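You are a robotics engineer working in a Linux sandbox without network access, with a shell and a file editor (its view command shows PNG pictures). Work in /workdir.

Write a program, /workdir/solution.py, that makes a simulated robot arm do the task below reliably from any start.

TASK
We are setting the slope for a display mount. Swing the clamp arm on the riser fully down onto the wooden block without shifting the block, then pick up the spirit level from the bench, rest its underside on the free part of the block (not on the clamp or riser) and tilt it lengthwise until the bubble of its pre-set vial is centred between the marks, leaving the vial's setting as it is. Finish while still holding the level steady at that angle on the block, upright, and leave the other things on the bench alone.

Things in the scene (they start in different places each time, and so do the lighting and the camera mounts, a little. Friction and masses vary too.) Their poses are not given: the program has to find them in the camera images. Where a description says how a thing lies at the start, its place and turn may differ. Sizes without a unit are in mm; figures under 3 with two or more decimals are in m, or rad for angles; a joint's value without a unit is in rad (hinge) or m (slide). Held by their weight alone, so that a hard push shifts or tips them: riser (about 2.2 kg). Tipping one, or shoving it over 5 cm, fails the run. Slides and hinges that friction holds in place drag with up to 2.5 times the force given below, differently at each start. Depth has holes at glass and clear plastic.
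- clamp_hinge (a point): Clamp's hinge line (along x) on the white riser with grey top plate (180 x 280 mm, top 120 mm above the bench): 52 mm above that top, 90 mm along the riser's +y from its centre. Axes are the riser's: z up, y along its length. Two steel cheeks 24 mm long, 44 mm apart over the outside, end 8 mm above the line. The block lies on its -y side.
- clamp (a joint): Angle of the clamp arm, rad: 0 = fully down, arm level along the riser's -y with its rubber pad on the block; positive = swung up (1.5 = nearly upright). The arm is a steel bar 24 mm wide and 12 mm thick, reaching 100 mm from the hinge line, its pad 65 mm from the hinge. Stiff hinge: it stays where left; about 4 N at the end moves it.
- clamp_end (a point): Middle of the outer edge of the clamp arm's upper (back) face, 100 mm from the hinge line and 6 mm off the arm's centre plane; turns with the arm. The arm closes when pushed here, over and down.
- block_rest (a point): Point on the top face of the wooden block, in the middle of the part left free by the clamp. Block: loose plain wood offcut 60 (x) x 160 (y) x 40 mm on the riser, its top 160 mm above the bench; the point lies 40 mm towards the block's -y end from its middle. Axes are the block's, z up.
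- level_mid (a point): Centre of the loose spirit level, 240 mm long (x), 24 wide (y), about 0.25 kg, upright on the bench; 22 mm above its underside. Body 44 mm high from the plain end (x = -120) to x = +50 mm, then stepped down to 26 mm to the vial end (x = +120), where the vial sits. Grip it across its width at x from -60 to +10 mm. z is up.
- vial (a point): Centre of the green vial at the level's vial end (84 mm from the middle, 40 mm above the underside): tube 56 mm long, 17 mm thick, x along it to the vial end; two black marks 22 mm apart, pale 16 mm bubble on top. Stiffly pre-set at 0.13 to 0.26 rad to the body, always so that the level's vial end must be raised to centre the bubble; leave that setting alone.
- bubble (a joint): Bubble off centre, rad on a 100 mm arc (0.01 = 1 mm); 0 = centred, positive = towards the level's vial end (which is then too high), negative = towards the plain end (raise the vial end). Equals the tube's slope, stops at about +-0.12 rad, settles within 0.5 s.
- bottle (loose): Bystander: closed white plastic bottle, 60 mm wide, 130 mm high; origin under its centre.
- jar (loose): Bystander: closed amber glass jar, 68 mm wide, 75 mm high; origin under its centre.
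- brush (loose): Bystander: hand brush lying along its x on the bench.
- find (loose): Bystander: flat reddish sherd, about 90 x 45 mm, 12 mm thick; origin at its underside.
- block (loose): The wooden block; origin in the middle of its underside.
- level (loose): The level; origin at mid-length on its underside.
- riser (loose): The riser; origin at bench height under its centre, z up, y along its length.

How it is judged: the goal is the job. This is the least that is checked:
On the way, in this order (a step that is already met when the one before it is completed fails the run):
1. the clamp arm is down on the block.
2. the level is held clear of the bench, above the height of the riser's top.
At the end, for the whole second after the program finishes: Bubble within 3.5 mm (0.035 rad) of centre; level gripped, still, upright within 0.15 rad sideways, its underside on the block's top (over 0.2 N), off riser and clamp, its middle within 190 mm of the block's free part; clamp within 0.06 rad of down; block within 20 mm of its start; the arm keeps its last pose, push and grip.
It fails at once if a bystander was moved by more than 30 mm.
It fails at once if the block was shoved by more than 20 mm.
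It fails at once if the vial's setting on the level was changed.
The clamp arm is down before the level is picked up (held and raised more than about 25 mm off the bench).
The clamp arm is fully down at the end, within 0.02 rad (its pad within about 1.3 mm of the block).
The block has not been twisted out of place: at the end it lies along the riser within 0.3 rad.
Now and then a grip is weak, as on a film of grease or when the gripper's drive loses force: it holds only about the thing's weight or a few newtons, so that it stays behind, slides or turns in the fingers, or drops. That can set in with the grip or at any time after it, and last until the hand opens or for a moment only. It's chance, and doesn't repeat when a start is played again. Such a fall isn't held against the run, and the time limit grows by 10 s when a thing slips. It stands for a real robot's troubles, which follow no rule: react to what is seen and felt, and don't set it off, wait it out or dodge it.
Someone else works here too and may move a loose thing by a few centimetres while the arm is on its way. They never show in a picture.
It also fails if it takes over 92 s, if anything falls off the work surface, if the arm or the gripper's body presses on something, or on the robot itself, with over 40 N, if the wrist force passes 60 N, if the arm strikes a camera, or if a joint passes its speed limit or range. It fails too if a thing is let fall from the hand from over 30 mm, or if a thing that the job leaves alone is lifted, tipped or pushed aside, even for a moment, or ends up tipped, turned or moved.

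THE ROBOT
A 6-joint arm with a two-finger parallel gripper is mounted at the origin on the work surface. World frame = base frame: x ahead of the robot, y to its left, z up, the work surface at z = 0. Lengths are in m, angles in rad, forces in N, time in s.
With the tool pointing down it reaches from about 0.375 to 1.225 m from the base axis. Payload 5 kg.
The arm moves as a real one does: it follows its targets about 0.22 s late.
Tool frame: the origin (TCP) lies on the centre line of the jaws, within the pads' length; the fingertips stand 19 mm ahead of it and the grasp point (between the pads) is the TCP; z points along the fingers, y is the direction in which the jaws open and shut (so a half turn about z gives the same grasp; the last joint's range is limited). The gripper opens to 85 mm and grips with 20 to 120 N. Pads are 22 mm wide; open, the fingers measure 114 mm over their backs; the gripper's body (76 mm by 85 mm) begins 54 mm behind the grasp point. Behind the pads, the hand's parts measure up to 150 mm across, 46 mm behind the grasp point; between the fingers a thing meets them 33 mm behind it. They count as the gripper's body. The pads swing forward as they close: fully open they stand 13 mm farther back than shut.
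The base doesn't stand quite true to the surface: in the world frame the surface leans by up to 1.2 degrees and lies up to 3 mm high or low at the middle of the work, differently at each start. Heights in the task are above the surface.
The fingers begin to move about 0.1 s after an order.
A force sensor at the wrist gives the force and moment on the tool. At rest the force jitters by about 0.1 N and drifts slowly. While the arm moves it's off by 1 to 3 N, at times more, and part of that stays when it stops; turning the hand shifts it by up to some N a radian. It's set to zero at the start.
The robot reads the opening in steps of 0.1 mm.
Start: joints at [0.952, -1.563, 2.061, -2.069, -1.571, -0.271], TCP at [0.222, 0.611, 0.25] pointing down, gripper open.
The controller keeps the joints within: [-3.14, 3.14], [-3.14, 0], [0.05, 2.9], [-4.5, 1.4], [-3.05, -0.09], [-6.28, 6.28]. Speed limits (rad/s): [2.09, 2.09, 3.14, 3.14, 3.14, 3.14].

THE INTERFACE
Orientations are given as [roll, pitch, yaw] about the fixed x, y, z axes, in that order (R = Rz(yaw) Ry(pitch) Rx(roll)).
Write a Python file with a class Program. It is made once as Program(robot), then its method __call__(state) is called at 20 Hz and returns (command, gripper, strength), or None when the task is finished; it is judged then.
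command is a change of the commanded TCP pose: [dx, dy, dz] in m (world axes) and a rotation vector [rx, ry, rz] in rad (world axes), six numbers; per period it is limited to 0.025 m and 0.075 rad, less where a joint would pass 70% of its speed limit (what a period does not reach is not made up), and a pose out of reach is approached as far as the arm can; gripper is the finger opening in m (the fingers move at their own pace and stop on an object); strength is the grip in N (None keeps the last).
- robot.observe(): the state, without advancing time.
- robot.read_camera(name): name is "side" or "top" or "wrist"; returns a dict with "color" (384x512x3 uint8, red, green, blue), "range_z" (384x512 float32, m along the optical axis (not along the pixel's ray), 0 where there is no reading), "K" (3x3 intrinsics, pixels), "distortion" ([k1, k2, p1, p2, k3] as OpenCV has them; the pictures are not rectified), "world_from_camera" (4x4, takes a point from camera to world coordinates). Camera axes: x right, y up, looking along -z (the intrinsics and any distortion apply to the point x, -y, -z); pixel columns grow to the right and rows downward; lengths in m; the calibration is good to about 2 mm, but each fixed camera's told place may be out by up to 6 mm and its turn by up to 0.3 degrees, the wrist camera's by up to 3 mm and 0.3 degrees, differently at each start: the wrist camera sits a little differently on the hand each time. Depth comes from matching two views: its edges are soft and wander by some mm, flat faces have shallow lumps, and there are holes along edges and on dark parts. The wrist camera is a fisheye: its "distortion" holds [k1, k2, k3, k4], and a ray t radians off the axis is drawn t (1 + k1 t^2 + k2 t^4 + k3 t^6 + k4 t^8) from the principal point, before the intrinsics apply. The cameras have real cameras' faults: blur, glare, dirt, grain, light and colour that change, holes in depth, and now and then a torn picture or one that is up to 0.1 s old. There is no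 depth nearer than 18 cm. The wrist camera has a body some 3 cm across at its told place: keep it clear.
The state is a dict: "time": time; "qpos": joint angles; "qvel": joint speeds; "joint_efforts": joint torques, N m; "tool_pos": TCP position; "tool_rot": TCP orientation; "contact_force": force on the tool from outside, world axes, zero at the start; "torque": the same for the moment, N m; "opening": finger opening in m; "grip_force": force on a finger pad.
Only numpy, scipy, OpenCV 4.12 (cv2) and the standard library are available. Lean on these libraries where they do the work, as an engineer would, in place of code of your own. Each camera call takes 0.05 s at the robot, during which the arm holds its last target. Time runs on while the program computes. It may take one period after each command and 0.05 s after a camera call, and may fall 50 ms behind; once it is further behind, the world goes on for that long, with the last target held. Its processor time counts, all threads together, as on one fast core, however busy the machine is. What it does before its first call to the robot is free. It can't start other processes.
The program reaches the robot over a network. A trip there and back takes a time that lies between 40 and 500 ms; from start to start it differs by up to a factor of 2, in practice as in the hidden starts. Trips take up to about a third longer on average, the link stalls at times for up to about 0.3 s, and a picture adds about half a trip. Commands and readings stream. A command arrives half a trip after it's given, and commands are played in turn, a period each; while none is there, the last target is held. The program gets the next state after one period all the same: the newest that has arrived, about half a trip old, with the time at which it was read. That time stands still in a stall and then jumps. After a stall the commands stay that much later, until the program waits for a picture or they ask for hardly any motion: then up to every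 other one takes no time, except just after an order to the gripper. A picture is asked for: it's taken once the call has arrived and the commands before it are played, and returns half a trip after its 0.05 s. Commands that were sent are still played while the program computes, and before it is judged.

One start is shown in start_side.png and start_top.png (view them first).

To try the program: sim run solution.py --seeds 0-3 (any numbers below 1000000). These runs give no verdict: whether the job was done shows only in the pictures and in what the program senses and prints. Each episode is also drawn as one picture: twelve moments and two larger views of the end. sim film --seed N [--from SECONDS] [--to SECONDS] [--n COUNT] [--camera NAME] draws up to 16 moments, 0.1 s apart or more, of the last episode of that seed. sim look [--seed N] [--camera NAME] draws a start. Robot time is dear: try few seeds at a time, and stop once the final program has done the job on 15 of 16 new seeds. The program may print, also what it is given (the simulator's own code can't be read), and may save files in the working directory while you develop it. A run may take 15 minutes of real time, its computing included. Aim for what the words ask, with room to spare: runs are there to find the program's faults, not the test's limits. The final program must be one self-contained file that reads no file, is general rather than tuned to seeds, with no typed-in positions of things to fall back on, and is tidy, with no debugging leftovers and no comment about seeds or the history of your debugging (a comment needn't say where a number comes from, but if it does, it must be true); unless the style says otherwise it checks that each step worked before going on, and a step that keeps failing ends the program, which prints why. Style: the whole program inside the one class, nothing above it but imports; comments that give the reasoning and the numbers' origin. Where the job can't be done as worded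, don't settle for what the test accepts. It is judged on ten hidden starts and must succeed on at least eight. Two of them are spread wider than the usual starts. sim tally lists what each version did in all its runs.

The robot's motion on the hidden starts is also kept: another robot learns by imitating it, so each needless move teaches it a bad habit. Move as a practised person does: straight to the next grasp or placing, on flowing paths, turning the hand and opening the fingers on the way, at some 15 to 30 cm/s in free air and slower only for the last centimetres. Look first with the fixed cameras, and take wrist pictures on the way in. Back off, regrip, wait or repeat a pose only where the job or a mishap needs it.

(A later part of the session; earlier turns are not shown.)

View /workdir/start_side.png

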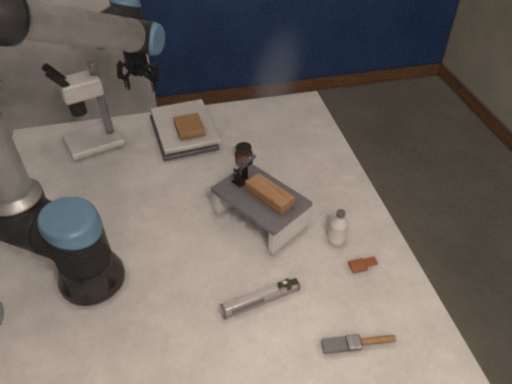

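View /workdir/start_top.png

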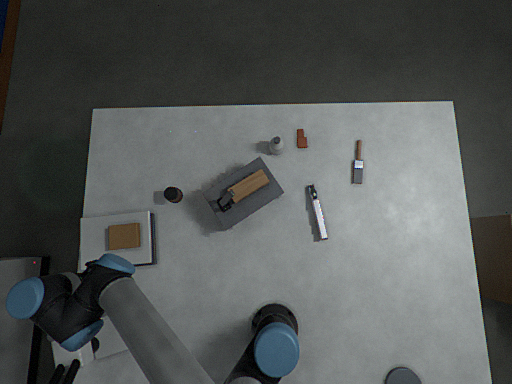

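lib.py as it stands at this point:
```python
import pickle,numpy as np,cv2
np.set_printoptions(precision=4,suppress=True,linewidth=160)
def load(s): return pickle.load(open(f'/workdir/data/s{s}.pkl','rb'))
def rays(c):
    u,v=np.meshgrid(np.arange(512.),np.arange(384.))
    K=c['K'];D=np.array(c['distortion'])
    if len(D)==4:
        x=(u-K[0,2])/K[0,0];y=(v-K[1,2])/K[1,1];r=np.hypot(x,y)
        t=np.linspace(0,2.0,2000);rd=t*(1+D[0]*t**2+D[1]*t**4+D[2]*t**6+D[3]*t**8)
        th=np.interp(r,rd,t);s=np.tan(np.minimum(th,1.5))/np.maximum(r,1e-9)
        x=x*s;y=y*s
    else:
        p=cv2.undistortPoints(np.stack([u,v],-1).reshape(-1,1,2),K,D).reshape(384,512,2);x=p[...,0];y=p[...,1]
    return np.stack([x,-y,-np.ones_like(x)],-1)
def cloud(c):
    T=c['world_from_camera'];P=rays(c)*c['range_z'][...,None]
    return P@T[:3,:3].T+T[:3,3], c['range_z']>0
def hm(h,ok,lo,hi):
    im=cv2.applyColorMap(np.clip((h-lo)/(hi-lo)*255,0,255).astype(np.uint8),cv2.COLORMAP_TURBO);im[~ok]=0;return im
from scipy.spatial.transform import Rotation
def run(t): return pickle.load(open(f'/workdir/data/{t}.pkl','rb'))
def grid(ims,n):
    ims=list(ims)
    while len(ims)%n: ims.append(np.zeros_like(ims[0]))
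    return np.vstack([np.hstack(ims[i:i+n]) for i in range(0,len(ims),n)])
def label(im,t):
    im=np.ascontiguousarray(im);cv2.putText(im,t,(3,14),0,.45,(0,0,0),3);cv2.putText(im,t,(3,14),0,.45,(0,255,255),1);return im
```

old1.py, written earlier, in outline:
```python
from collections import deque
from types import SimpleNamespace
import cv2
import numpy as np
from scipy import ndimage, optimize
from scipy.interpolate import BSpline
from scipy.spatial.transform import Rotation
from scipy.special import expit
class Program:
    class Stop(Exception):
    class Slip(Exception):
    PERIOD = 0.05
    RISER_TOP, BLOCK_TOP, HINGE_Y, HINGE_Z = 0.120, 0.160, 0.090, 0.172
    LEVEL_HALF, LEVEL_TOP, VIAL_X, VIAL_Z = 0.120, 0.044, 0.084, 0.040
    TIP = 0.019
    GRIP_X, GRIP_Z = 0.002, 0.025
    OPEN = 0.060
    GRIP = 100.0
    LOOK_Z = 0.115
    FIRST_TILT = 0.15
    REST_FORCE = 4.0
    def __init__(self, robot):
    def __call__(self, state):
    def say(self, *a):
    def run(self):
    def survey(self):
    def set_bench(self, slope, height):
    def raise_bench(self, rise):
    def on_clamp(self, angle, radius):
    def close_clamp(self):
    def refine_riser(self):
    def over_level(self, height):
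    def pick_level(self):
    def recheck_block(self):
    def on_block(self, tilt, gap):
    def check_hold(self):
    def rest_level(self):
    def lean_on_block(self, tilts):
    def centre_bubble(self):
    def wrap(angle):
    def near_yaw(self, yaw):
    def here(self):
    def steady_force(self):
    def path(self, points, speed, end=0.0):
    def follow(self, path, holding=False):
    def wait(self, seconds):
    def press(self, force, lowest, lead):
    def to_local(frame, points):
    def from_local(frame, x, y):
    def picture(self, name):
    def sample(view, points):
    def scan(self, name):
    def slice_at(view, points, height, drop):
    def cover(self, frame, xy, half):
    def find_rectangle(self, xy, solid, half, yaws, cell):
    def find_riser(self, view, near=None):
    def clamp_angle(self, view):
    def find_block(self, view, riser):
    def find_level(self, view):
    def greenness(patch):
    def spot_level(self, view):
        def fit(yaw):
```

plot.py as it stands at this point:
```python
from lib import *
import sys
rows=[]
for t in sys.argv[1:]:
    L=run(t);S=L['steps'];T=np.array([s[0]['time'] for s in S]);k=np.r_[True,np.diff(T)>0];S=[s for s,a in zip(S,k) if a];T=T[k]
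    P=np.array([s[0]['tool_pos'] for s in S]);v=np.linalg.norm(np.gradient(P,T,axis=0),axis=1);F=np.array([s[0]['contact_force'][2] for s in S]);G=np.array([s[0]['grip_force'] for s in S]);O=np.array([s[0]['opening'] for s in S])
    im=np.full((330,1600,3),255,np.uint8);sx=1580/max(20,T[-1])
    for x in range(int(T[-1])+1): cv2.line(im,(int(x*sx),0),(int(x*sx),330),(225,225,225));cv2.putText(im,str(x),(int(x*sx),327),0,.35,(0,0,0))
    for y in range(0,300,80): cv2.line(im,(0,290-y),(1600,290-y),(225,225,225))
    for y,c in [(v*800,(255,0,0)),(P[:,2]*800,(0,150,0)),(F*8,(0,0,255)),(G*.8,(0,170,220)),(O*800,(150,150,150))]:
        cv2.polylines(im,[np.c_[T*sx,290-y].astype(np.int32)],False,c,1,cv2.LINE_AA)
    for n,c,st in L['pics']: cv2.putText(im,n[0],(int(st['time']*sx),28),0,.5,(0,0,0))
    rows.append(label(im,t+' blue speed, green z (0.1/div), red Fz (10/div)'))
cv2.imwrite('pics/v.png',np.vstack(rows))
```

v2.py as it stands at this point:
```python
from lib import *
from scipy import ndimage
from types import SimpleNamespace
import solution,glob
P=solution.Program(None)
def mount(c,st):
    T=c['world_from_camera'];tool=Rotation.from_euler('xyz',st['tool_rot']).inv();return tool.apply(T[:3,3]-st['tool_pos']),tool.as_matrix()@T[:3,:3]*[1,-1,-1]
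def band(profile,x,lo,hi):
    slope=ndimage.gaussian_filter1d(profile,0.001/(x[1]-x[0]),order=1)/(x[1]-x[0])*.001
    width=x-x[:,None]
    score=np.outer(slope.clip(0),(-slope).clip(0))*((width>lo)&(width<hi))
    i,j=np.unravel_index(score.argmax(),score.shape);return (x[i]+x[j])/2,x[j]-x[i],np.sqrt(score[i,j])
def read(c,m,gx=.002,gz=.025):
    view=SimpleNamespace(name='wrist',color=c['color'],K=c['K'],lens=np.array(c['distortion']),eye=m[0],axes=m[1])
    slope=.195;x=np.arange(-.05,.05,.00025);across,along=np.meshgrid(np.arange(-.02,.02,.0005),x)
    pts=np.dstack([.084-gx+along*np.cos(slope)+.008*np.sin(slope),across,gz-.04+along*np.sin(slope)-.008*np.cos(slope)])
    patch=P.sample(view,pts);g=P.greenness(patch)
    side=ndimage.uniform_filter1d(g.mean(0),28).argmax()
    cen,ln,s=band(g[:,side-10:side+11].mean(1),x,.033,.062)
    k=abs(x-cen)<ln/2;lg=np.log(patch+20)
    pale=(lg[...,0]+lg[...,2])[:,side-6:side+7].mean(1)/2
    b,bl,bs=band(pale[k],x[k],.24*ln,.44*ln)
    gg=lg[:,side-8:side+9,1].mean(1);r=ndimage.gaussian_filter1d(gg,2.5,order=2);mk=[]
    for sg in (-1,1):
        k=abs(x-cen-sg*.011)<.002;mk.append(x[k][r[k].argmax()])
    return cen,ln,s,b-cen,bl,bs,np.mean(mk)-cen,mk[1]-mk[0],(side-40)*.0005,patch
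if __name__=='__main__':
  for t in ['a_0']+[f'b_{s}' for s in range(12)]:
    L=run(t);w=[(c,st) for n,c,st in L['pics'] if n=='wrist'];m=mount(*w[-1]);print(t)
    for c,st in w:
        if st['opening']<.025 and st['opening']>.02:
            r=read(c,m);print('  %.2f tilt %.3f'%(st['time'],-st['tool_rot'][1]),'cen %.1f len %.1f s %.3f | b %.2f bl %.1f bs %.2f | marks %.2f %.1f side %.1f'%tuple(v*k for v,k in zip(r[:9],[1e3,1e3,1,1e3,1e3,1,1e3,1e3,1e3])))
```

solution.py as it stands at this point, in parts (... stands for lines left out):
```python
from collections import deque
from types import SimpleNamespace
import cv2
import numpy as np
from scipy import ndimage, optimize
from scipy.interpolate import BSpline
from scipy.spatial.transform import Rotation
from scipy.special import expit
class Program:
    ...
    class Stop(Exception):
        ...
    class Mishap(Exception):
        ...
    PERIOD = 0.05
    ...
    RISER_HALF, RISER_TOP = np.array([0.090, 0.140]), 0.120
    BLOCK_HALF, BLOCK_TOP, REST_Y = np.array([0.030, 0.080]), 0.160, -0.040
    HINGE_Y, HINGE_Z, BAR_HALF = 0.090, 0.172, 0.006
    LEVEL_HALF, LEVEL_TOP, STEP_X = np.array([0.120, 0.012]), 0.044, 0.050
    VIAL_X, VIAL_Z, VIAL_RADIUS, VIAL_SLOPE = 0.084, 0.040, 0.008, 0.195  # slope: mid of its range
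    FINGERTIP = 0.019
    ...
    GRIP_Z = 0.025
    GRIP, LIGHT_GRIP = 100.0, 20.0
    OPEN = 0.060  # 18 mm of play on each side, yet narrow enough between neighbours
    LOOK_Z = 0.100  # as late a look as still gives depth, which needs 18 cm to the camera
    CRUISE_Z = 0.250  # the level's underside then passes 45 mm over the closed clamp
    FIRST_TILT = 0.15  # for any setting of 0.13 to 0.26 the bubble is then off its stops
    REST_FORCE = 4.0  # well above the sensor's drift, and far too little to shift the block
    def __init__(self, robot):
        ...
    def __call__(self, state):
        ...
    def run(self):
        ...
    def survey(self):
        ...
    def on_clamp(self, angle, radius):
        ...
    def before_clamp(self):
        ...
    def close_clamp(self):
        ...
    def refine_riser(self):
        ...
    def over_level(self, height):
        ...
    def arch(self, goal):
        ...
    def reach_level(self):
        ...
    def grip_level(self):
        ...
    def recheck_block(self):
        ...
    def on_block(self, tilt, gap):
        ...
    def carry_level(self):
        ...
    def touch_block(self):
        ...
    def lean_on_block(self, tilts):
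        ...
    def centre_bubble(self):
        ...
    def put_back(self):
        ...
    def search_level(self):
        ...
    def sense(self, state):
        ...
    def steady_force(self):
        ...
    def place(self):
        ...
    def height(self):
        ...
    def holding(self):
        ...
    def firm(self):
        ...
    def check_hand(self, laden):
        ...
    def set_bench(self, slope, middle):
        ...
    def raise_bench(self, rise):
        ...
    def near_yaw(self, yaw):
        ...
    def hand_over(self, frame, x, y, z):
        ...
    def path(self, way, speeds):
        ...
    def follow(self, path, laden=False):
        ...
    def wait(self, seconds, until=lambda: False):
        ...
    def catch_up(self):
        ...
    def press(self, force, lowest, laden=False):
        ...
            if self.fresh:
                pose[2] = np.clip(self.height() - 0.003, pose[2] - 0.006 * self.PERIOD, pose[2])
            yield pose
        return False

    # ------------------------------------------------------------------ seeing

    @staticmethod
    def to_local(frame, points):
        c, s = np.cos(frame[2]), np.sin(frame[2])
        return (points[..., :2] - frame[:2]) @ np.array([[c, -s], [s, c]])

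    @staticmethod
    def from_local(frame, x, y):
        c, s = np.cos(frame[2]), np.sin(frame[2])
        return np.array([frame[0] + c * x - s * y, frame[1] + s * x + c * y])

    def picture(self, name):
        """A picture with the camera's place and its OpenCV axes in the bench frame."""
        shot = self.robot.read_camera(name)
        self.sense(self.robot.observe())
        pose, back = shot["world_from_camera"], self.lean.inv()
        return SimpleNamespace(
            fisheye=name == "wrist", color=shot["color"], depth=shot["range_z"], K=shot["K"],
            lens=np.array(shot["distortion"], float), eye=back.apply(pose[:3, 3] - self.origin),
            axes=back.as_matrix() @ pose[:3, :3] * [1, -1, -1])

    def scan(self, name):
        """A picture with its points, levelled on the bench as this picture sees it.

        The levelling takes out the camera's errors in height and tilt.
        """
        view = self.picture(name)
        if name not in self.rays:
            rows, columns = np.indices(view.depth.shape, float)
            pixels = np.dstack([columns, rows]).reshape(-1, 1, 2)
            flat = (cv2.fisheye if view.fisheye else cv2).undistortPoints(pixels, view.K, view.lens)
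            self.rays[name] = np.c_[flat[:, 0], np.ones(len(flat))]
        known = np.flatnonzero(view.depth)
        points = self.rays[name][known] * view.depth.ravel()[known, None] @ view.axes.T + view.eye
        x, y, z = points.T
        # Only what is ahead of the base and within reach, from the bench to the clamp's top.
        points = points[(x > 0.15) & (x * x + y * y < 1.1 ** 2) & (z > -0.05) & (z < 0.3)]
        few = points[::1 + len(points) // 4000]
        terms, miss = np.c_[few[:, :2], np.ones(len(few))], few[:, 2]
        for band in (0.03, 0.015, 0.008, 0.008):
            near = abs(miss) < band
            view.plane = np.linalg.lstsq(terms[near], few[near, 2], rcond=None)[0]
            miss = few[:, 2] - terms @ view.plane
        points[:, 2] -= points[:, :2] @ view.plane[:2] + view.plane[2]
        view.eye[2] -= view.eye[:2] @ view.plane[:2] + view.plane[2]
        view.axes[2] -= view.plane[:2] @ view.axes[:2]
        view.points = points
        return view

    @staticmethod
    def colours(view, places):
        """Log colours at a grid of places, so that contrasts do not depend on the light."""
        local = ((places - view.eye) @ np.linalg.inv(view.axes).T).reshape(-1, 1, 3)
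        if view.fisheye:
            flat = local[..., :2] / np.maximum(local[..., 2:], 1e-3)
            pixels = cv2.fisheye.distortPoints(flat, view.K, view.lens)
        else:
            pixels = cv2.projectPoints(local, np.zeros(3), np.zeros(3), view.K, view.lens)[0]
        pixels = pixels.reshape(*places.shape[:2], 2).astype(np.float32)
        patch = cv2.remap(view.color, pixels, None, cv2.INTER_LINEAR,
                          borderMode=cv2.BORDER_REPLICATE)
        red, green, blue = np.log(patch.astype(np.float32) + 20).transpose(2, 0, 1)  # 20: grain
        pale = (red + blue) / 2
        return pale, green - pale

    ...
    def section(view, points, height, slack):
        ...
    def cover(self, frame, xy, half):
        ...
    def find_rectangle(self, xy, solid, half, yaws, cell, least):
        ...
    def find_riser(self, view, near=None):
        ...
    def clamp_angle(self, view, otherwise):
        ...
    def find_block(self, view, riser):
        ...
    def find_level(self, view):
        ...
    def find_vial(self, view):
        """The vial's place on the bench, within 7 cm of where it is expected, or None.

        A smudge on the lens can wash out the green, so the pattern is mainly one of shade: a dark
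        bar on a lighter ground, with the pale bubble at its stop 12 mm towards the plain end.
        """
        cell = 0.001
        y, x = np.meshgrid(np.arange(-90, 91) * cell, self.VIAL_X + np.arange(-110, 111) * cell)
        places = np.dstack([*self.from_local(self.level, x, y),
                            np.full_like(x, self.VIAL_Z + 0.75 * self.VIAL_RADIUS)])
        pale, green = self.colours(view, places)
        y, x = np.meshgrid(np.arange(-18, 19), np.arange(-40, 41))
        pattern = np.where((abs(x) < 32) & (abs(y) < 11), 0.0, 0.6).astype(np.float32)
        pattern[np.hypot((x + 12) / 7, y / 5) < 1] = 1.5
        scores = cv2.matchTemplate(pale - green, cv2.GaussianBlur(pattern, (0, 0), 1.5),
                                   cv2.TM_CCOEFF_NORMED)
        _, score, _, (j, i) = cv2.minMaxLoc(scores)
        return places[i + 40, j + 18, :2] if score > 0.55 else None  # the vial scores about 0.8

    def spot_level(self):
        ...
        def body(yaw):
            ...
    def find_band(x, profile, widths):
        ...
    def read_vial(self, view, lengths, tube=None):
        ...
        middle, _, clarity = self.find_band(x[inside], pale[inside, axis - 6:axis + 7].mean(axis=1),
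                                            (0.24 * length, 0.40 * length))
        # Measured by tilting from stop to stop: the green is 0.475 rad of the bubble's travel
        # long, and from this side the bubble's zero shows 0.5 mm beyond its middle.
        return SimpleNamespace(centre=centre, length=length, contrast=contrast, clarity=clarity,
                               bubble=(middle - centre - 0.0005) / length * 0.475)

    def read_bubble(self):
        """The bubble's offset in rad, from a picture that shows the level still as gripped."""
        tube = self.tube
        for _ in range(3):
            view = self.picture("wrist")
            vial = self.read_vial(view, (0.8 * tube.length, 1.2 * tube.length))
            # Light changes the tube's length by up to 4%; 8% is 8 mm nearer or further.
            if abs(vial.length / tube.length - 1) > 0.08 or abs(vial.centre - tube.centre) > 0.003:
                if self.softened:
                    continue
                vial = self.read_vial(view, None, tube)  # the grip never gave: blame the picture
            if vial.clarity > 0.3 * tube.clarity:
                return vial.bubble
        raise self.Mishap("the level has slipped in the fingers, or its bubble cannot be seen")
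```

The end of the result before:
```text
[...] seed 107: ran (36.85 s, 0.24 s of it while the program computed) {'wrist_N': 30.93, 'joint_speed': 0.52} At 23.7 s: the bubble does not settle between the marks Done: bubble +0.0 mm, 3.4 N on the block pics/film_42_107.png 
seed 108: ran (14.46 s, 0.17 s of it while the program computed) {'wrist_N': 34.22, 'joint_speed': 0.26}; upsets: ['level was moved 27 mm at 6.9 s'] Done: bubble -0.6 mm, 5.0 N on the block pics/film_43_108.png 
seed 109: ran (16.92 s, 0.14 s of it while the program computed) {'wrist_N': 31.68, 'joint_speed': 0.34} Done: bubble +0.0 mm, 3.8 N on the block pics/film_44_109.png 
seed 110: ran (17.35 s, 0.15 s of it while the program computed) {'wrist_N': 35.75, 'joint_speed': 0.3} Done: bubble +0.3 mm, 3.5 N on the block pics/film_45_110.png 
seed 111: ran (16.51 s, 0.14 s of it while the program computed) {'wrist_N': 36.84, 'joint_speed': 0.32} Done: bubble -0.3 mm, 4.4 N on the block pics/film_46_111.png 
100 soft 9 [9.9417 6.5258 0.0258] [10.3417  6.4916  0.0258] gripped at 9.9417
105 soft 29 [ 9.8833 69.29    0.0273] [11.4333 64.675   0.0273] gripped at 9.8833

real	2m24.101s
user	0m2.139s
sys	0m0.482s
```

```bash
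cd /workdir; cat > vv.py <<'E'
from lib import *
import sys,v2
rows=[]
for t in sys.argv[1:]:
    L=run(t);w=[(c,st) for n,c,st in L['pics'] if n=='wrist' and .02<st['opening']<.026];m=v2.mount(*w[0]);ims=[];print(t)
    for c,st in w:
        r=v2.read(c,m,0);print('  %.2f tilt %.3f'%(st['time'],-st['tool_rot'][1]),'cen %.1f len %.1f s %.3f | b %.2f bl %.1f bs %.2f | marks %.2f %.1f side %.1f'%tuple(v*k for v,k in zip(r[:9],[1e3,1e3,1,1e3,1e3,1,1e3,1e3,1e3])))
        ims.append(label(cv2.resize(c['color'][95:190,245:290,::-1],None,fx=4,fy=4,interpolation=cv2.INTER_CUBIC),'%s %.2f'%(t,st['time'])))
    rows.append(np.hstack((ims+[np.zeros_like(ims[0])]*12)[:12]))
cv2.imwrite('pics/v1.png',np.vstack(rows))
E
sed -i 's/import solution,glob/import old1 as solution/' v2.py; python3 vv.py d_104 d_107; python3 plot.py d_107 d_105 d_100
```

View /workdir/pics/v1.png

View /workdir/pics/v.png

```text
d_104
  10.06 tilt 0.003 cen -1.9 len 47.8 s 0.044 | b 17.63 bl 11.5 bs 0.13 | marks -0.75 24.3 side -0.5
  10.21 tilt 0.003 cen -1.9 len 47.8 s 0.044 | b 17.63 bl 11.5 bs 0.12 | marks -0.63 24.0 side -0.5
  10.37 tilt 0.003 cen -1.9 len 47.8 s 0.044 | b 17.63 bl 11.5 bs 0.12 | marks -0.50 23.8 side -0.5
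  11.91 tilt 0.003 cen -1.2 len 48.0 s 0.050 | b 17.63 bl 11.8 bs 0.12 | marks -0.38 23.8 side -0.5
  12.06 tilt 0.003 cen -1.0 len 48.0 s 0.049 | b 17.63 bl 11.8 bs 0.14 | marks -0.50 23.5 side -0.5
  12.22 tilt 0.003 cen -1.1 len 47.8 s 0.051 | b 17.63 bl 11.5 bs 0.15 | marks -0.88 24.0 side -0.5
  13.69 tilt 0.003 cen -1.1 len 47.8 s 0.048 | b 17.38 bl 11.5 bs 0.16 | marks -0.63 23.5 side -0.5
  13.84 tilt 0.003 cen -1.2 len 47.5 s 0.051 | b 17.50 bl 11.5 bs 0.13 | marks -0.38 22.8 side -0.5
  14.00 tilt 0.003 cen -1.2 len 48.0 s 0.051 | b 17.63 bl 11.8 bs 0.13 | marks -0.25 23.0 side -0.5
  15.51 tilt 0.003 cen -0.2 len 48.0 s 0.049 | b 17.63 bl 11.8 bs 0.14 | marks 1.13 20.3 side -0.5
  15.67 tilt 0.003 cen -0.1 len 47.8 s 0.049 | b 17.38 bl 11.5 bs 0.17 | marks 1.00 20.3 side -0.5
  15.82 tilt 0.003 cen -0.5 len 47.5 s 0.049 | b -11.63 bl 13.3 bs 0.10 | marks 1.25 20.5 side -0.5
  20.82 tilt 0.139 cen -0.5 len 46.5 s 0.032 | b -7.63 bl 14.3 bs 0.17 | marks -0.25 23.0 side -0.5
  22.35 tilt 0.222 cen -0.6 len 46.3 s 0.032 | b 0.63 bl 14.5 bs 0.21 | marks -0.13 22.5 side -1.0
d_107
  10.14 tilt -0.001 cen -1.2 len 46.0 s 0.060 | b -10.50 bl 14.0 bs 0.32 | marks -0.88 22.8 side 0.5
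  14.31 tilt 0.151 cen -1.6 len 47.8 s 0.060 | b -1.38 bl 17.5 bs 0.18 | marks 0.13 23.0 side 0.5
  15.47 tilt 0.170 cen -1.6 len 47.8 s 0.060 | b 2.63 bl 14.0 bs 0.23 | marks 0.00 22.8 side 0.5
  16.69 tilt 0.149 cen -1.5 len 48.0 s 0.061 | b -1.75 bl 17.0 bs 0.19 | marks -0.13 22.8 side 0.5
  17.91 tilt 0.171 cen -1.6 len 47.8 s 0.061 | b 2.63 bl 14.0 bs 0.24 | marks 0.00 22.8 side 0.5
  19.12 tilt 0.150 cen -1.5 len 48.0 s 0.062 | b -1.63 bl 17.3 bs 0.18 | marks -0.13 22.8 side 0.5
  20.36 tilt 0.171 cen -1.5 len 48.0 s 0.060 | b 2.50 bl 14.0 bs 0.24 | marks -0.13 22.8 side 0.5
  21.52 tilt 0.151 cen -1.5 len 48.0 s 0.061 | b -1.50 bl 17.5 bs 0.18 | marks 0.00 23.0 side 0.5
  22.68 tilt 0.171 cen -1.6 len 47.8 s 0.061 | b 2.63 bl 14.0 bs 0.24 | marks 0.00 22.8 side 0.5
  23.91 tilt 0.150 cen -1.5 len 48.0 s 0.061 | b -1.63 bl 17.3 bs 0.18 | marks -0.13 22.8 side 0.5
  31.21 tilt -0.000 cen -0.9 len 46.3 s 0.063 | b -10.63 bl 14.0 bs 0.32 | marks -0.88 23.0 side 0.5
  35.42 tilt 0.151 cen -1.4 len 48.3 s 0.061 | b 0.50 bl 13.3 bs 0.18 | marks 0.13 23.0 side 0.5
```

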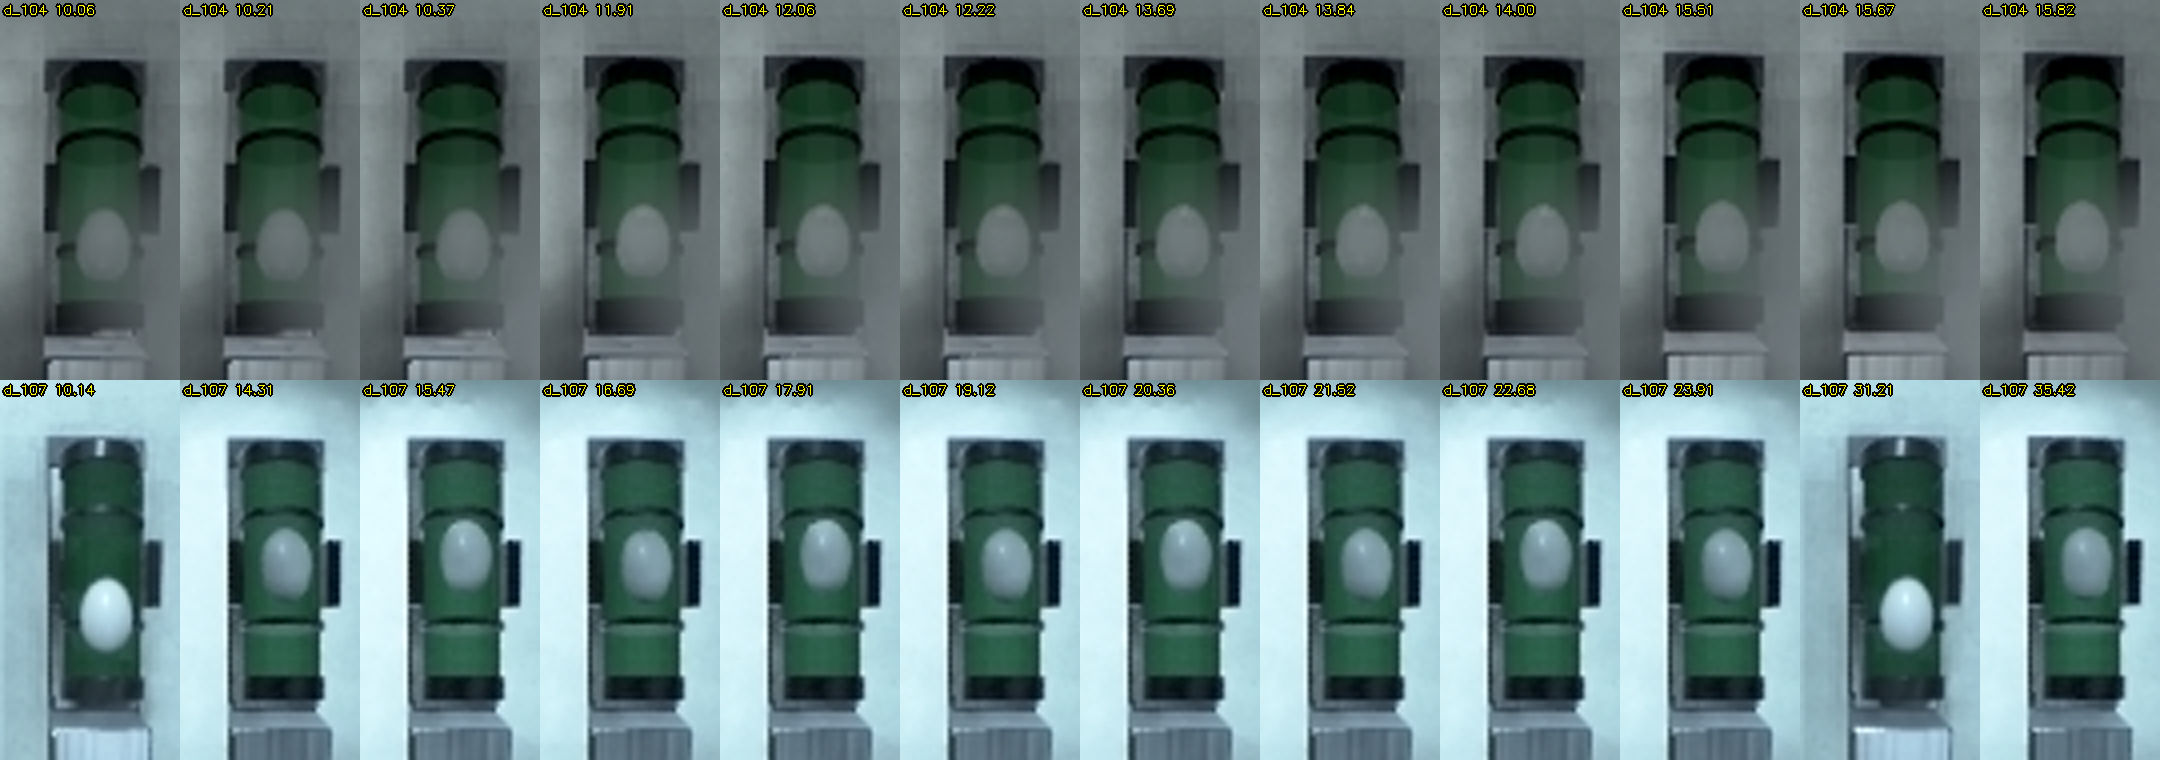

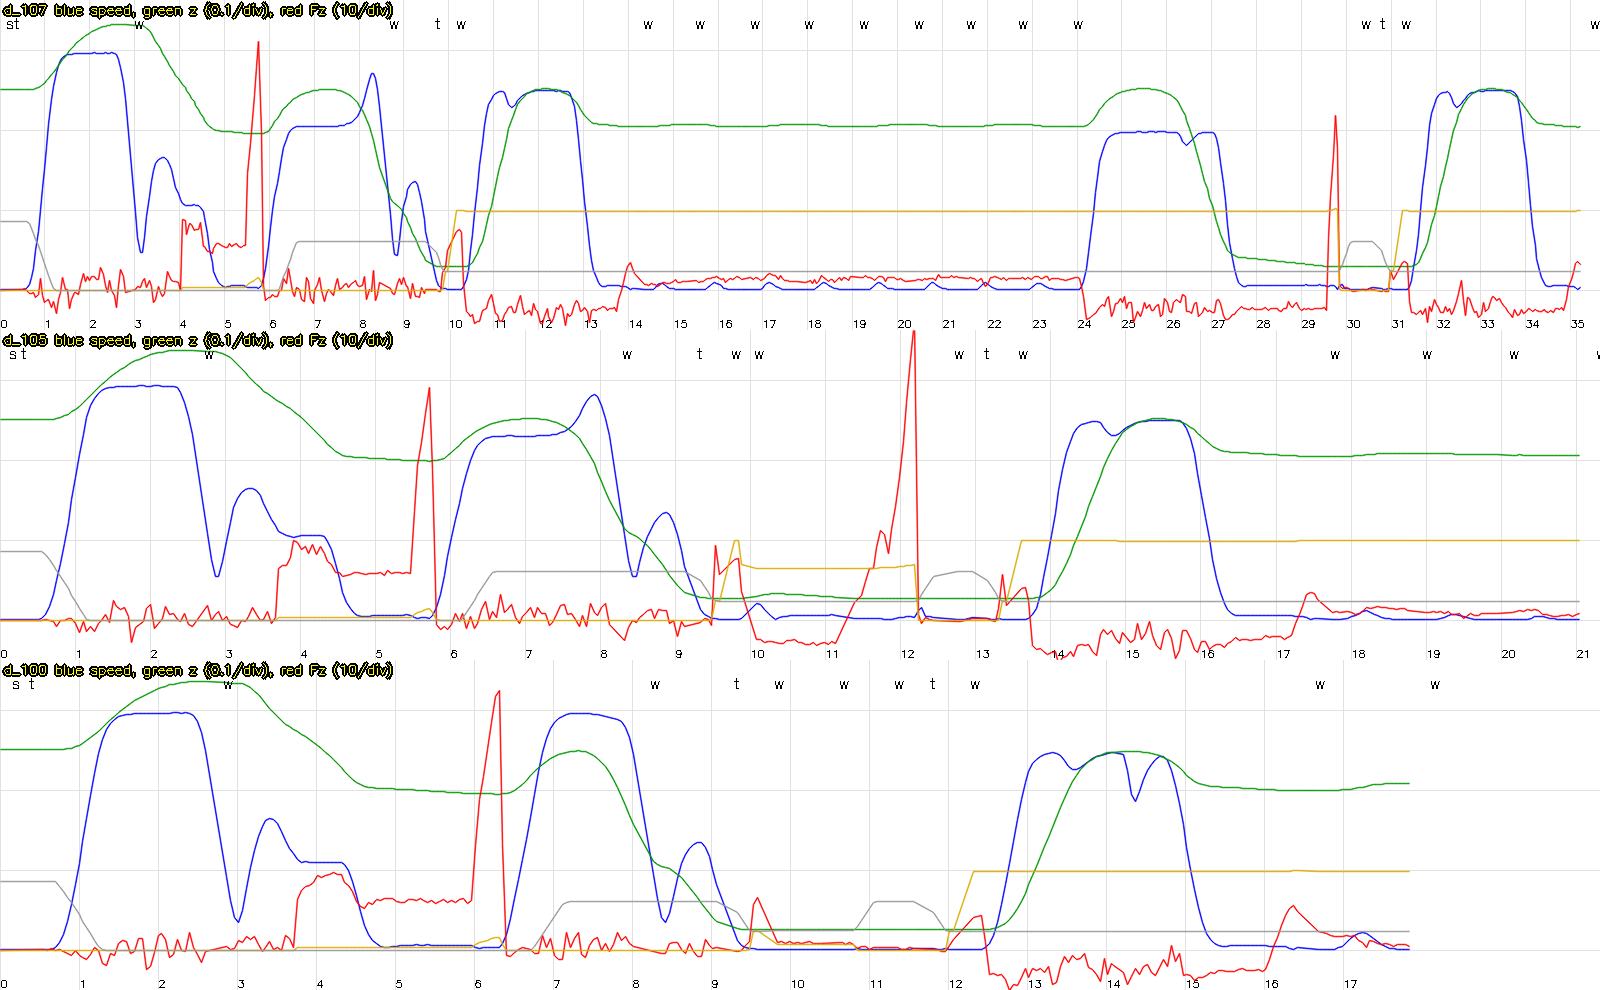

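```bash
cd /workdir; python3 - <<'E'
from lib import *
L=run('d_105')
for st,pose,sent,out in L['steps']:
    if 11.0<st['time']<12.4: print('%.2f'%st['time'],(pose[2]*1000).round(1),((st['tool_pos']-sent)*1000).round(1),st['contact_force'].round(1),round(st['opening'],4),round(st['grip_force'],1),out[1:])
E
python3 - <<'E'
s=open('/workdir/solution.py').read()
s=s.replace('''        """Log colours at a grid of places, so that contrasts do not depend on the light."""''','''        """Paleness (red and blue) and green at a grid of places."""''')
s=s.replace('''        red, green, blue = np.log(patch.astype(np.float32) + 20).transpose(2, 0, 1)  # 20: grain
        pale = (red + blue) / 2
        return pale, green - pale
''','''        # The added 20 keeps the grain of dark parts from swamping ratios.
        red, green, blue = (patch.astype(np.float32) + 20).transpose(2, 0, 1)
        return np.sqrt(red * blue), green
''')
s=s.replace("scores = cv2.matchTemplate(pale - green, cv2.GaussianBlur(pattern, (0, 0), 1.5),","scores = cv2.matchTemplate(np.log(pale * pale / green), cv2.GaussianBlur(pattern, (0, 0), 1.5),")
a=s.index("    @staticmethod\n    def find_band");b=s.index("    def read_bubble")
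s=s[:a]+'''    @staticmethod
    def outline(image):
        """An image's slopes, under a root so that no single bright edge outweighs a whole shape."""
        slopes = np.dstack([ndimage.gaussian_filter(image, 2, order) for order in ((1, 0), (0, 1))])
        return slopes / np.sqrt(np.linalg.norm(slopes, axis=2, keepdims=True) + 1e-6)

    def read_vial(self, view, lengths, tube=None):
        """Measure the gripped vial along the top of its tube, unless the tube's place is given.

        The marks are too thin to show in every light, but they lie evenly between the end caps,
        so the middle of the green stands in for theirs.
        """
        view.eye, view.axes = self.mount
        cell = 0.0004
        x = np.arange(-125, 126) * cell
        across, along = np.meshgrid(np.arange(-50, 51) * cell, x)
        c, s = np.cos(self.VIAL_SLOPE), np.sin(self.VIAL_SLOPE)
        pale, green = self.colours(view, np.dstack([
            self.VIAL_X + along * c + self.VIAL_RADIUS * s, across,
            self.GRIP_Z - self.VIAL_Z + along * s - self.VIAL_RADIUS * c]))
        hue = np.log(green / pale)
        axis = 25 + ndimage.uniform_filter1d(hue.mean(axis=0), 35)[25:-25].argmax()

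        if tube is None:  # its ends are the best rise and fall of green a tube's length apart
            slope = ndimage.gaussian_filter1d(hue[:, axis - 12:axis + 13].mean(axis=1), 2.5, order=1)
            scores, apart = np.outer(slope.clip(0), (-slope).clip(0)), x - x[:, None]
            scores[(apart < lengths[0]) | (apart > lengths[1])] = -1
            rise, fall = np.unravel_index(scores.argmax(), scores.shape)
            tube = SimpleNamespace(centre=(x[rise] + x[fall]) / 2, length=x[fall] - x[rise],
                                   contrast=np.sqrt(scores[rise, fall]))

        # In pictures the bubble is an oval 0.31 of the green's length long and 0.23 wide. With
        # half the green's excess taken off, the black marks look much like the tube around them.
        oval = np.hypot(along[100:151, 30:71] / 0.155, across[100:151, 30:71] / 0.115) < tube.length
        white = (1.5 * pale - 0.5 * green)[:, axis - 25:axis + 26]
        scores = cv2.matchTemplate(self.outline(white), self.outline(oval.astype(np.float32)),
                                   cv2.TM_CCORR_NORMED).max(axis=1)
        offsets = x[25:-25] - tube.centre
        scores[abs(offsets) > 0.32 * tube.length] = 0
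        # Measured by tilting from stop to stop: the green is 0.475 rad of the bubble's travel
        # long, and from this side the bubble's zero shows 0.5 mm beyond its middle.
        bubble = (offsets[scores.argmax()] - 0.0005) / tube.length * 0.475
        return tube, bubble, scores.max()

'''+s[b:]
open('/workdir/solution.py','w').write(s)
E
cat > tv.py <<'E'
from lib import *
import solution,glob,v2,time,sys
from types import SimpleNamespace
P=solution.Program(None);ims=[]
for f in sorted(sum([glob.glob('data/%s*.pkl'%p) for p in sys.argv[1:]],[])):
    t=f[5:-4];L=run(t);w=[(c,st) for n,c,st in L['pics'] if n=='wrist' and .02<st['opening']<.026]
    if not w: continue
    P.mount=v2.mount(*w[0]);o=[]
    for c,st in w:
        view=SimpleNamespace(fisheye=True,color=c['color'],K=c['K'],lens=np.array(c['distortion']));t0=time.process_time()
        tb,b,sc=P.read_vial(view,(.039,.053));tl=-st['tool_rot'][1]
        o.append('%.0f/%.1f/%.2f'%(tb.length*1e3,b*100,sc)+('(%.1f)'%((tl-b)*100) if tl>.08 else ''))
    print(t,' '.join(o[:10]))
print(time.process_time()-t0)
E
python3 tv.py a_ b_ c_ d_
```

```text
11.03 25.5 [-0.1  0.1  1.8] [-3.6 -5.5 -3.1] 0.0233 64.6 (0.0, 100.0)
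11.08 25.2 [-0.1  0.1  1.8] [-3.6 -5.6 -2.7] 0.0233 64.6 (0.0, 100.0)
11.12 24.9 [-0.1  0.2  1.8] [-3.6 -5.4 -2.9] 0.0233 64.6 (0.0, 100.0)
11.12 24.9 [-0.1  0.2  1.8] [-3.6 -5.4 -2.9] 0.0233 64.6 (0.0, 100.0)
11.12 24.9 [-0.1  0.2  1.8] [-3.6 -5.4 -2.9] 0.0233 64.6 (0.0, 100.0)
11.12 24.9 [-0.1  0.2  1.8] [-3.6 -5.4 -2.9] 0.0233 64.6 (0.0, 100.0)
11.12 24.9 [-0.1  0.2  1.8] [-3.6 -5.4 -2.9] 0.0233 64.6 (0.0, 100.0)
11.38 24.6 [-0.1  0.1  0.8] [-4.  -5.   2.1] 0.0233 64.7 (0.0, 100.0)
11.43 24.3 [-0.   0.   1.1] [-4.2 -4.7  2.7] 0.0233 64.7 (0.0, 100.0)
11.48 25.1 [ 0.  -0.   0.3] [-4.3 -4.8  3. ] 0.0233 64.7 (0.0, 20.0)
11.53 24.8 [ 0.1 -0.1  0.6] [-4.7 -4.8  4.9] 0.0233 64.6 (0.0, 20.0)
11.58 24.5 [ 0.1 -0.1  0.8] [-4.5 -4.5  6.5] 0.0233 64.6 (0.0, 20.0)
11.63 24.2 [ 0.2 -0.2  1.1] [-4.4 -4.4  6.4] 0.0233 64.6 (0.0, 20.0)
11.68 23.9 [ 0.2 -0.2  1.3] [-5.3 -3.9  9.1] 0.0233 64.9 (0.0, 20.0)
11.73 23.6 [ 0.3 -0.2  1.6] [-5.4 -3.7 11.2] 0.0233 65.1 (0.0, 20.0)
11.78 23.3 [ 0.3 -0.3  1.9] [-5.  -3.9 10.7] 0.0233 65.2 (0.0, 20.0)
11.83 23.0 [ 0.3 -0.3  2.2] [-4.5 -4.8  8.3] 0.0233 65.2 (0.0, 20.0)
11.88 22.7 [ 0.4 -0.3  2.5] [-5.6 -3.7 11.3] 0.0233 65.2 (0.0, 20.0)
11.93 25.2 [ 0.4 -0.4 -0. ] [-6.  -3.6 14.1] 0.0233 65.6 (0.06, 20.0)
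11.98 25.2 [ 0.4 -0.4 -0.1] [-6.3 -3.1 17.8] 0.0233 66.4 (0.06, 20.0)
12.03 25.2 [ 0.6 -0.6 -0.1] [-6.9 -2.3 22.4] 0.0233 67.0 (0.06, 20.0)
12.08 25.2 [ 0.7 -0.7 -0.1] [-7.8 -1.8 27.1] 0.0233 67.6 (0.06, 20.0)
12.13 25.2 [ 0.9 -0.9 -0.2] [-8.8 -1.2 32.5] 0.0233 68.3 (0.06, 20.0)
12.18 25.2 [ 1.  -1.1 -0.2] [-9.2 -0.6 37.6] 0.0233 69.0 (0.06, 20.0)
12.23 25.2 [ 1.1 -1.1 -0.2] [-3.1 -5.8  0.7] 0.0248 0.0 (0.06, 20.0)
12.28 25.2 [ 0.3 -0.3 -0.8] [-4.3 -5.3 -0.4] 0.0317 0.0 (0.06, 20.0)
12.33 25.2 [ 0.1 -0.1 -0.8] [-3.6 -5.5  0.4] 0.0391 0.0 (0.06, 20.0)
12.38 25.2 [ 0.1 -0.1 -0.6] [-3.2 -5.5  0.1] 0.0466 0.0 (0.06, 20.0)
a_0 49/-12.6/0.88 49/-12.6/0.87 48/-3.8/0.82(14.3) 48/-5.5/0.82(15.7) 48/-3.5/0.82(15.7) 48/-0.7/0.84(15.9) 48/2.1/0.80(16.1) 48/5.3/0.77(15.9) 48/8.5/0.75(15.8) 48/11.4/0.71(15.9)
b_0 48/-11.9/0.81 47/-12.2/0.83 47/-4.0/0.83(18.1) 46/0.7/0.82(15.1) 47/-1.5/0.84(14.6)
b_1 47/-12.2/0.84 47/-12.1/0.84 46/-11.0/0.79(22.8) 46/-8.4/0.83(21.6) 46/-0.9/0.87(21.8)
b_10 46/-11.9/0.82 46/-11.9/0.81 46/-11.0/0.77(23.0) 46/-7.7/0.79(21.4) 48/-1.1/0.83(22.0)
b_11 44/-13.0/0.78 44/-12.7/0.77 43/-6.7/0.82(20.1) 44/-2.9/0.83(18.2) 44/-1.6/0.83(18.3)
b_2 45/-12.5/0.87 46/-12.6/0.86 45/-12.1/0.80(24.0) 45/-7.7/0.87(21.9) 45/-1.0/0.87(22.1)
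b_3 47/-12.1/0.82 47/-12.1/0.80 47/-10.6/0.67(22.1) 47/-6.1/0.71(19.6) 47/-1.1/0.77(20.0)
b_4 47/-11.7/0.78 47/-11.7/0.78 47/-11.7/0.71(23.7) 46/-9.0/0.78(22.7) 46/-2.0/0.77(22.9) 46/-0.9/0.78(22.8)
b_5 44/-11.9/0.78 44/-11.9/0.78 45/-11.6/0.74(24.8) 44/-10.9/0.73(25.5) 44/-2.0/0.80(26.1) 44/-0.5/0.80(25.6)
b_6 45/-12.1/0.73 45/-12.1/0.73 45/-11.6/0.64(25.5) 44/-10.6/0.66(26.4) 45/-1.0/0.77(27.0) 45/0.1/0.77(27.0)
b_7 46/-12.0/0.76 46/-12.0/0.76 46/-8.6/0.83(23.7) 41/-11.9/0.79(28.2)
b_8 46/-12.3/0.83 46/-12.3/0.83 47/-4.1/0.78(16.9) 47/-1.7/0.79(15.9)
b_9 46/-12.6/0.85 46/-12.3/0.85 46/-12.6/0.82(25.3) 46/-9.7/0.84(23.7) 46/-1.8/0.87(23.8)
c_6 46/-11.8/0.78 46/-11.0/0.74(26.9) 46/0.1/0.80(27.3)
c_7 47/-12.1/0.77 46/-4.9/0.86(21.3) 46/0.1/0.86(21.4)
c_9 46/-12.3/0.86 46/-10.2/0.84(24.2) 46/0.3/0.88(23.7)
d_100 46/-12.3/0.86 46/-12.3/0.87 46/-12.4/0.87 46/-6.8/0.84(20.5) 46/0.3/0.87(20.3)
d_101 48/-12.3/0.77 47/0.3/0.83(16.4)
d_102 45/-12.4/0.83 44/-5.9/0.82(20.1) 45/0.3/0.83(19.8)
d_103 46/-11.9/0.78 47/-10.9/0.78(25.0) 47/0.1/0.80(25.2)
d_104 48/-12.3/0.78 48/-12.0/0.76 48/-12.3/0.77 48/-12.0/0.79 48/-12.3/0.79 48/-12.3/0.79 48/-12.0/0.78 48/-12.0/0.78 48/-12.0/0.78 48/-12.0/0.79
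d_105 47/-11.4/0.76 49/-12.3/0.74 50/-12.4/0.72 50/-2.6/0.74(18.2) 50/0.5/0.75(18.2) 50/-1.4/0.76(18.4) 50/-2.2/0.74(18.1)
d_106 48/-11.1/0.75 48/-0.9/0.80(14.5)
d_107 46/-11.4/0.81 48/-0.1/0.72(15.2) 48/1.9/0.75(15.1) 48/-0.1/0.74(15.0) 48/1.9/0.75(15.2) 48/-0.1/0.73(15.1) 48/1.9/0.76(15.2) 48/-0.1/0.73(15.2) 48/1.9/0.75(15.2) 48/-0.1/0.73(15.1)
d_108 47/-12.1/0.82 47/-0.7/0.84(14.8)
d_109 49/-10.3/0.75 48/-1.5/0.76(15.1) 49/-0.1/0.76(15.0)
d_110 46/-12.2/0.87 46/-7.2/0.84(20.8) 45/0.5/0.85(20.4)
d_111 49/-12.2/0.77 46/-4.2/0.84(18.9) 46/-0.3/0.84(19.2)
0.00820626800000035
```

```bash
cd /workdir; cat > tw.py <<'E'
from lib import *
import solution,glob,v2,time,sys
from types import SimpleNamespace
P=solution.Program(None);rows=[]
for t in sys.argv[1:]:
    L=run(t);w=[(c,st) for n,c,st in L['pics'] if n=='wrist' and .02<st['opening']<.026];P.mount=v2.mount(*w[0])
    for c,st in [w[0],w[-1]]:
        view=SimpleNamespace(fisheye=True,color=c['color'],K=c['K'],lens=np.array(c['distortion']))
        tb,b,sc=P.read_vial(view,(.041,.053))
        r=v2.read(c,P.mount,0);im=cv2.resize(r[-1][50:350,10:70,::-1].astype(np.uint8),(150,375),interpolation=cv2.INTER_CUBIC)
        y=lambda x:int(round((x+.0375)/.0002))
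        for x,col in [(tb.centre-tb.length/2,(0,0,255)),(tb.centre+tb.length/2,(0,0,255)),(tb.centre+.0005,(255,0,255)),(tb.centre+.0005+b/.475*tb.length,(0,255,255))]: cv2.line(im,(0 if col[0]==0 else 120,y(x)),(30 if col[0]==0 else 150,y(x)),col,1)
        rows.append(label(im[::-1].copy(),'%s %.1f'%(t,b*100)))
cv2.imwrite('pics/v.png',grid(rows,12))
E
python3 tw.py d_100 d_101 d_102 d_103 d_104 d_105 d_106 d_107 d_108 d_109 d_110 d_111
python3 - <<'E'
from lib import *
for s in range(100,112):
    L=run(f'd_{s}');A=L['attrs'];g=np.array([(st['time'],A['lean'].inv().apply(st['contact_force'])[2],p[2],p[4]) for st,p,se,out in L['steps']])
    k=np.flatnonzero((abs(np.diff(g[:,2])+.0003)<1e-5)&(g[1:,3]>.14));k=k[k>k[-1]-60]
    print(s,'free %.2f creep %.2f n %d gap %.1f'%(A['free'],np.median(g[k[:-2],1]),len(k),A['gap']*1e3),'clamp %.2f'%A['clamp'],A['riser'],A['level'])
E
```

View /workdir/pics/v.png

```text
100 free -3.41 creep -2.65 n 18 gap 0.3 clamp 1.10 [ 0.608   0.1735 -0.133 ] [ 0.4814 -0.1158  0.6365]
101 free -2.63 creep -2.85 n 18 gap -0.3 clamp 1.26 [ 0.5284  0.1716 -0.1038] [ 0.5783 -0.1743 -1.1814]
102 free -3.67 creep -3.27 n 18 gap -0.0 clamp 1.26 [ 0.5614  0.1968 -0.3013] [ 0.5315 -0.3581 -2.6133]
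103 free -2.90 creep -2.57 n 21 gap -0.8 clamp 1.11 [0.6272 0.1109 0.5369] [ 0.4119 -0.2397 -2.1216]
104 free -2.97 creep -2.50 n 14 gap 1.1 clamp 1.14 [0.6173 0.2487 0.0572] [ 0.4793 -0.3264  1.2134]
105 free -3.07 creep -2.13 n 10 gap -0.9 clamp 1.07 [ 0.5883  0.1196 -0.0567] [ 0.5444 -0.3002 -2.5621]
106 free -1.89 creep -1.85 n 16 gap 0.6 clamp 0.91 [0.5446 0.0974 0.1572] [ 0.5564 -0.303   2.392 ]
107 free -2.41 creep -2.51 n 13 gap 1.3 clamp 0.85 [ 0.6134  0.0616 -0.1864] [ 0.5247 -0.368   2.7222]
108 free -3.26 creep -2.41 n 21 gap -0.8 clamp 0.99 [ 0.4834  0.1678 -0.0581] [ 0.6116 -0.173  -1.4492]
109 free -3.01 creep -2.80 n 17 gap -0.1 clamp 1.05 [ 0.6391  0.1096 -0.4682] [ 0.6695 -0.2458  2.7757]
110 free -2.56 creep -2.42 n 17 gap 0.3 clamp 0.80 [0.6456 0.2519 0.4638] [ 0.5161 -0.1686 -2.3361]
111 free -2.89 creep -2.74 n 20 gap -0.4 clamp 0.89 [0.4599 0.1726 0.1475] [ 0.4526 -0.2842  0.6611]
```

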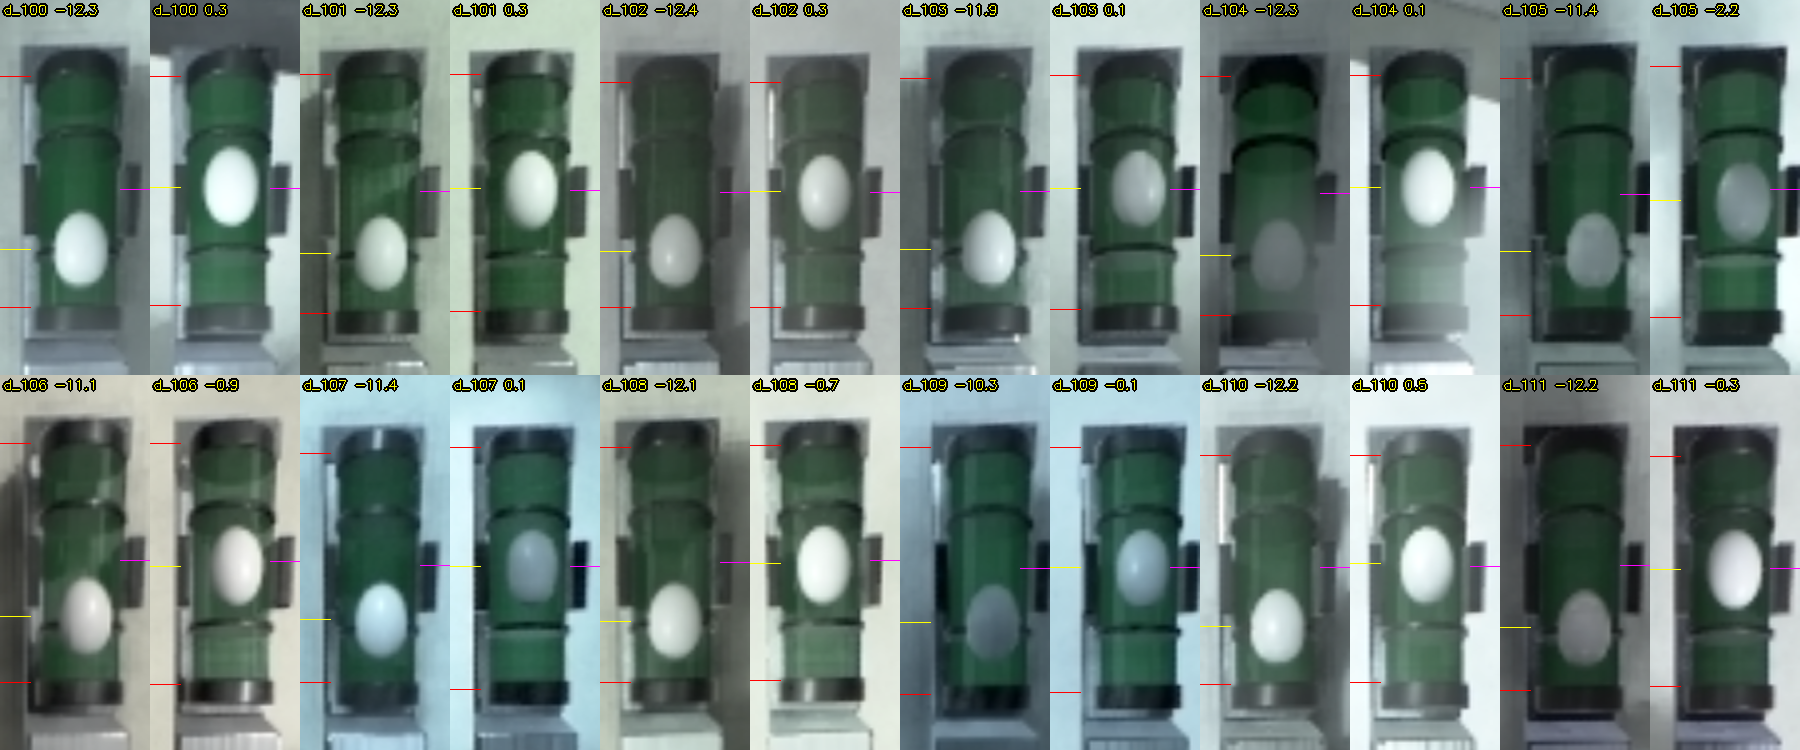

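```bash
cd /workdir; cat > tx.py <<'E'
from lib import *
import solution,glob,v2,sys
from types import SimpleNamespace
P=solution.Program(None);stop=[];dl=[];dc=[];ln=[];con=[]
for f in sorted(sum([glob.glob('data/%s*.pkl'%p) for p in sys.argv[1:]],[])):
    t=f[5:-4];L=run(t);w=[(c,st) for n,c,st in L['pics'] if n=='wrist' and .02<st['opening']<.026]
    if not w or t=='b_7': continue
    P.mount=v2.mount(*w[0]);r=[P.read_vial(SimpleNamespace(fisheye=True,color=c['color'],K=c['K'],lens=np.array(c['distortion'])),(.039,.054)) for c,st in w]
    if t=='a_0': print([round(x[1]*100,1) for x in r])
    stop.append(r[0][1]*100);ln.append(r[0][0].length*1e3);dl.append(r[-1][0].length/r[0][0].length-1);dc.append((r[-1][0].centre-r[0][0].centre)*1e3);con.append(r[-1][0].contrast/r[0][0].contrast)
for n,v in [('stop',stop),('len',ln),('dlen',dl),('dcen',dc),('con',con)]: print(n,np.round([np.mean(v),np.std(v),min(v),max(v)],3))
E
python3 tx.py a_ b_ c_ d_; sed -i 's/hue = np.log(green \/ pale)/hue = green - pale/' solution.py; python3 tx.py a_ b_ c_ d_;  sed -i 's/hue = green - pale/hue = np.sqrt(green) - np.sqrt(pale)/' solution.py; python3 tx.py a_ b_ c_ d_
```

```text
[np.float64(-12.6), np.float64(-12.6), np.float64(-3.8), np.float64(-5.5), np.float64(-3.5), np.float64(-0.7), np.float64(2.1), np.float64(5.3), np.float64(8.5), np.float64(11.4), np.float64(11.4), np.float64(11.4)]
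stop [-12.014   0.517 -12.964 -10.33 ]
len [46.459  1.328 43.6   49.2  ]
dlen [-0.001  0.025 -0.057  0.061]
dcen [ 0.207  0.394 -0.6    1.2  ]
con [1.023 0.235 0.715 2.021]
[np.float64(-12.4), np.float64(-12.4), np.float64(-3.9), np.float64(-5.6), np.float64(-3.6), np.float64(-0.5), np.float64(2.5), np.float64(5.8), np.float64(8.6), np.float64(11.3), np.float64(11.3), np.float64(11.7)]
stop [-11.297   4.867 -13.021  13.429]
len [45.6    1.099 42.8   48.   ]
dlen [-0.011  0.009 -0.027  0.019]
dcen [ 0.17  0.36 -0.2   1.8 ]
con [1.229 0.526 0.361 3.613]
[np.float64(-12.5), np.float64(-12.5), np.float64(-4.1), np.float64(-5.5), np.float64(-3.3), np.float64(-0.7), np.float64(2.1), np.float64(5.3), np.float64(8.8), np.float64(11.4), np.float64(11.4), np.float64(11.4)]
stop [-12.091   0.42  -12.631 -10.786]
len [46.     1.055 44.    48.4  ]
dlen [-0.006  0.014 -0.026  0.035]
dcen [ 0.23   0.287 -0.2    1.4  ]
con [1.089 0.193 0.757 1.874]
```

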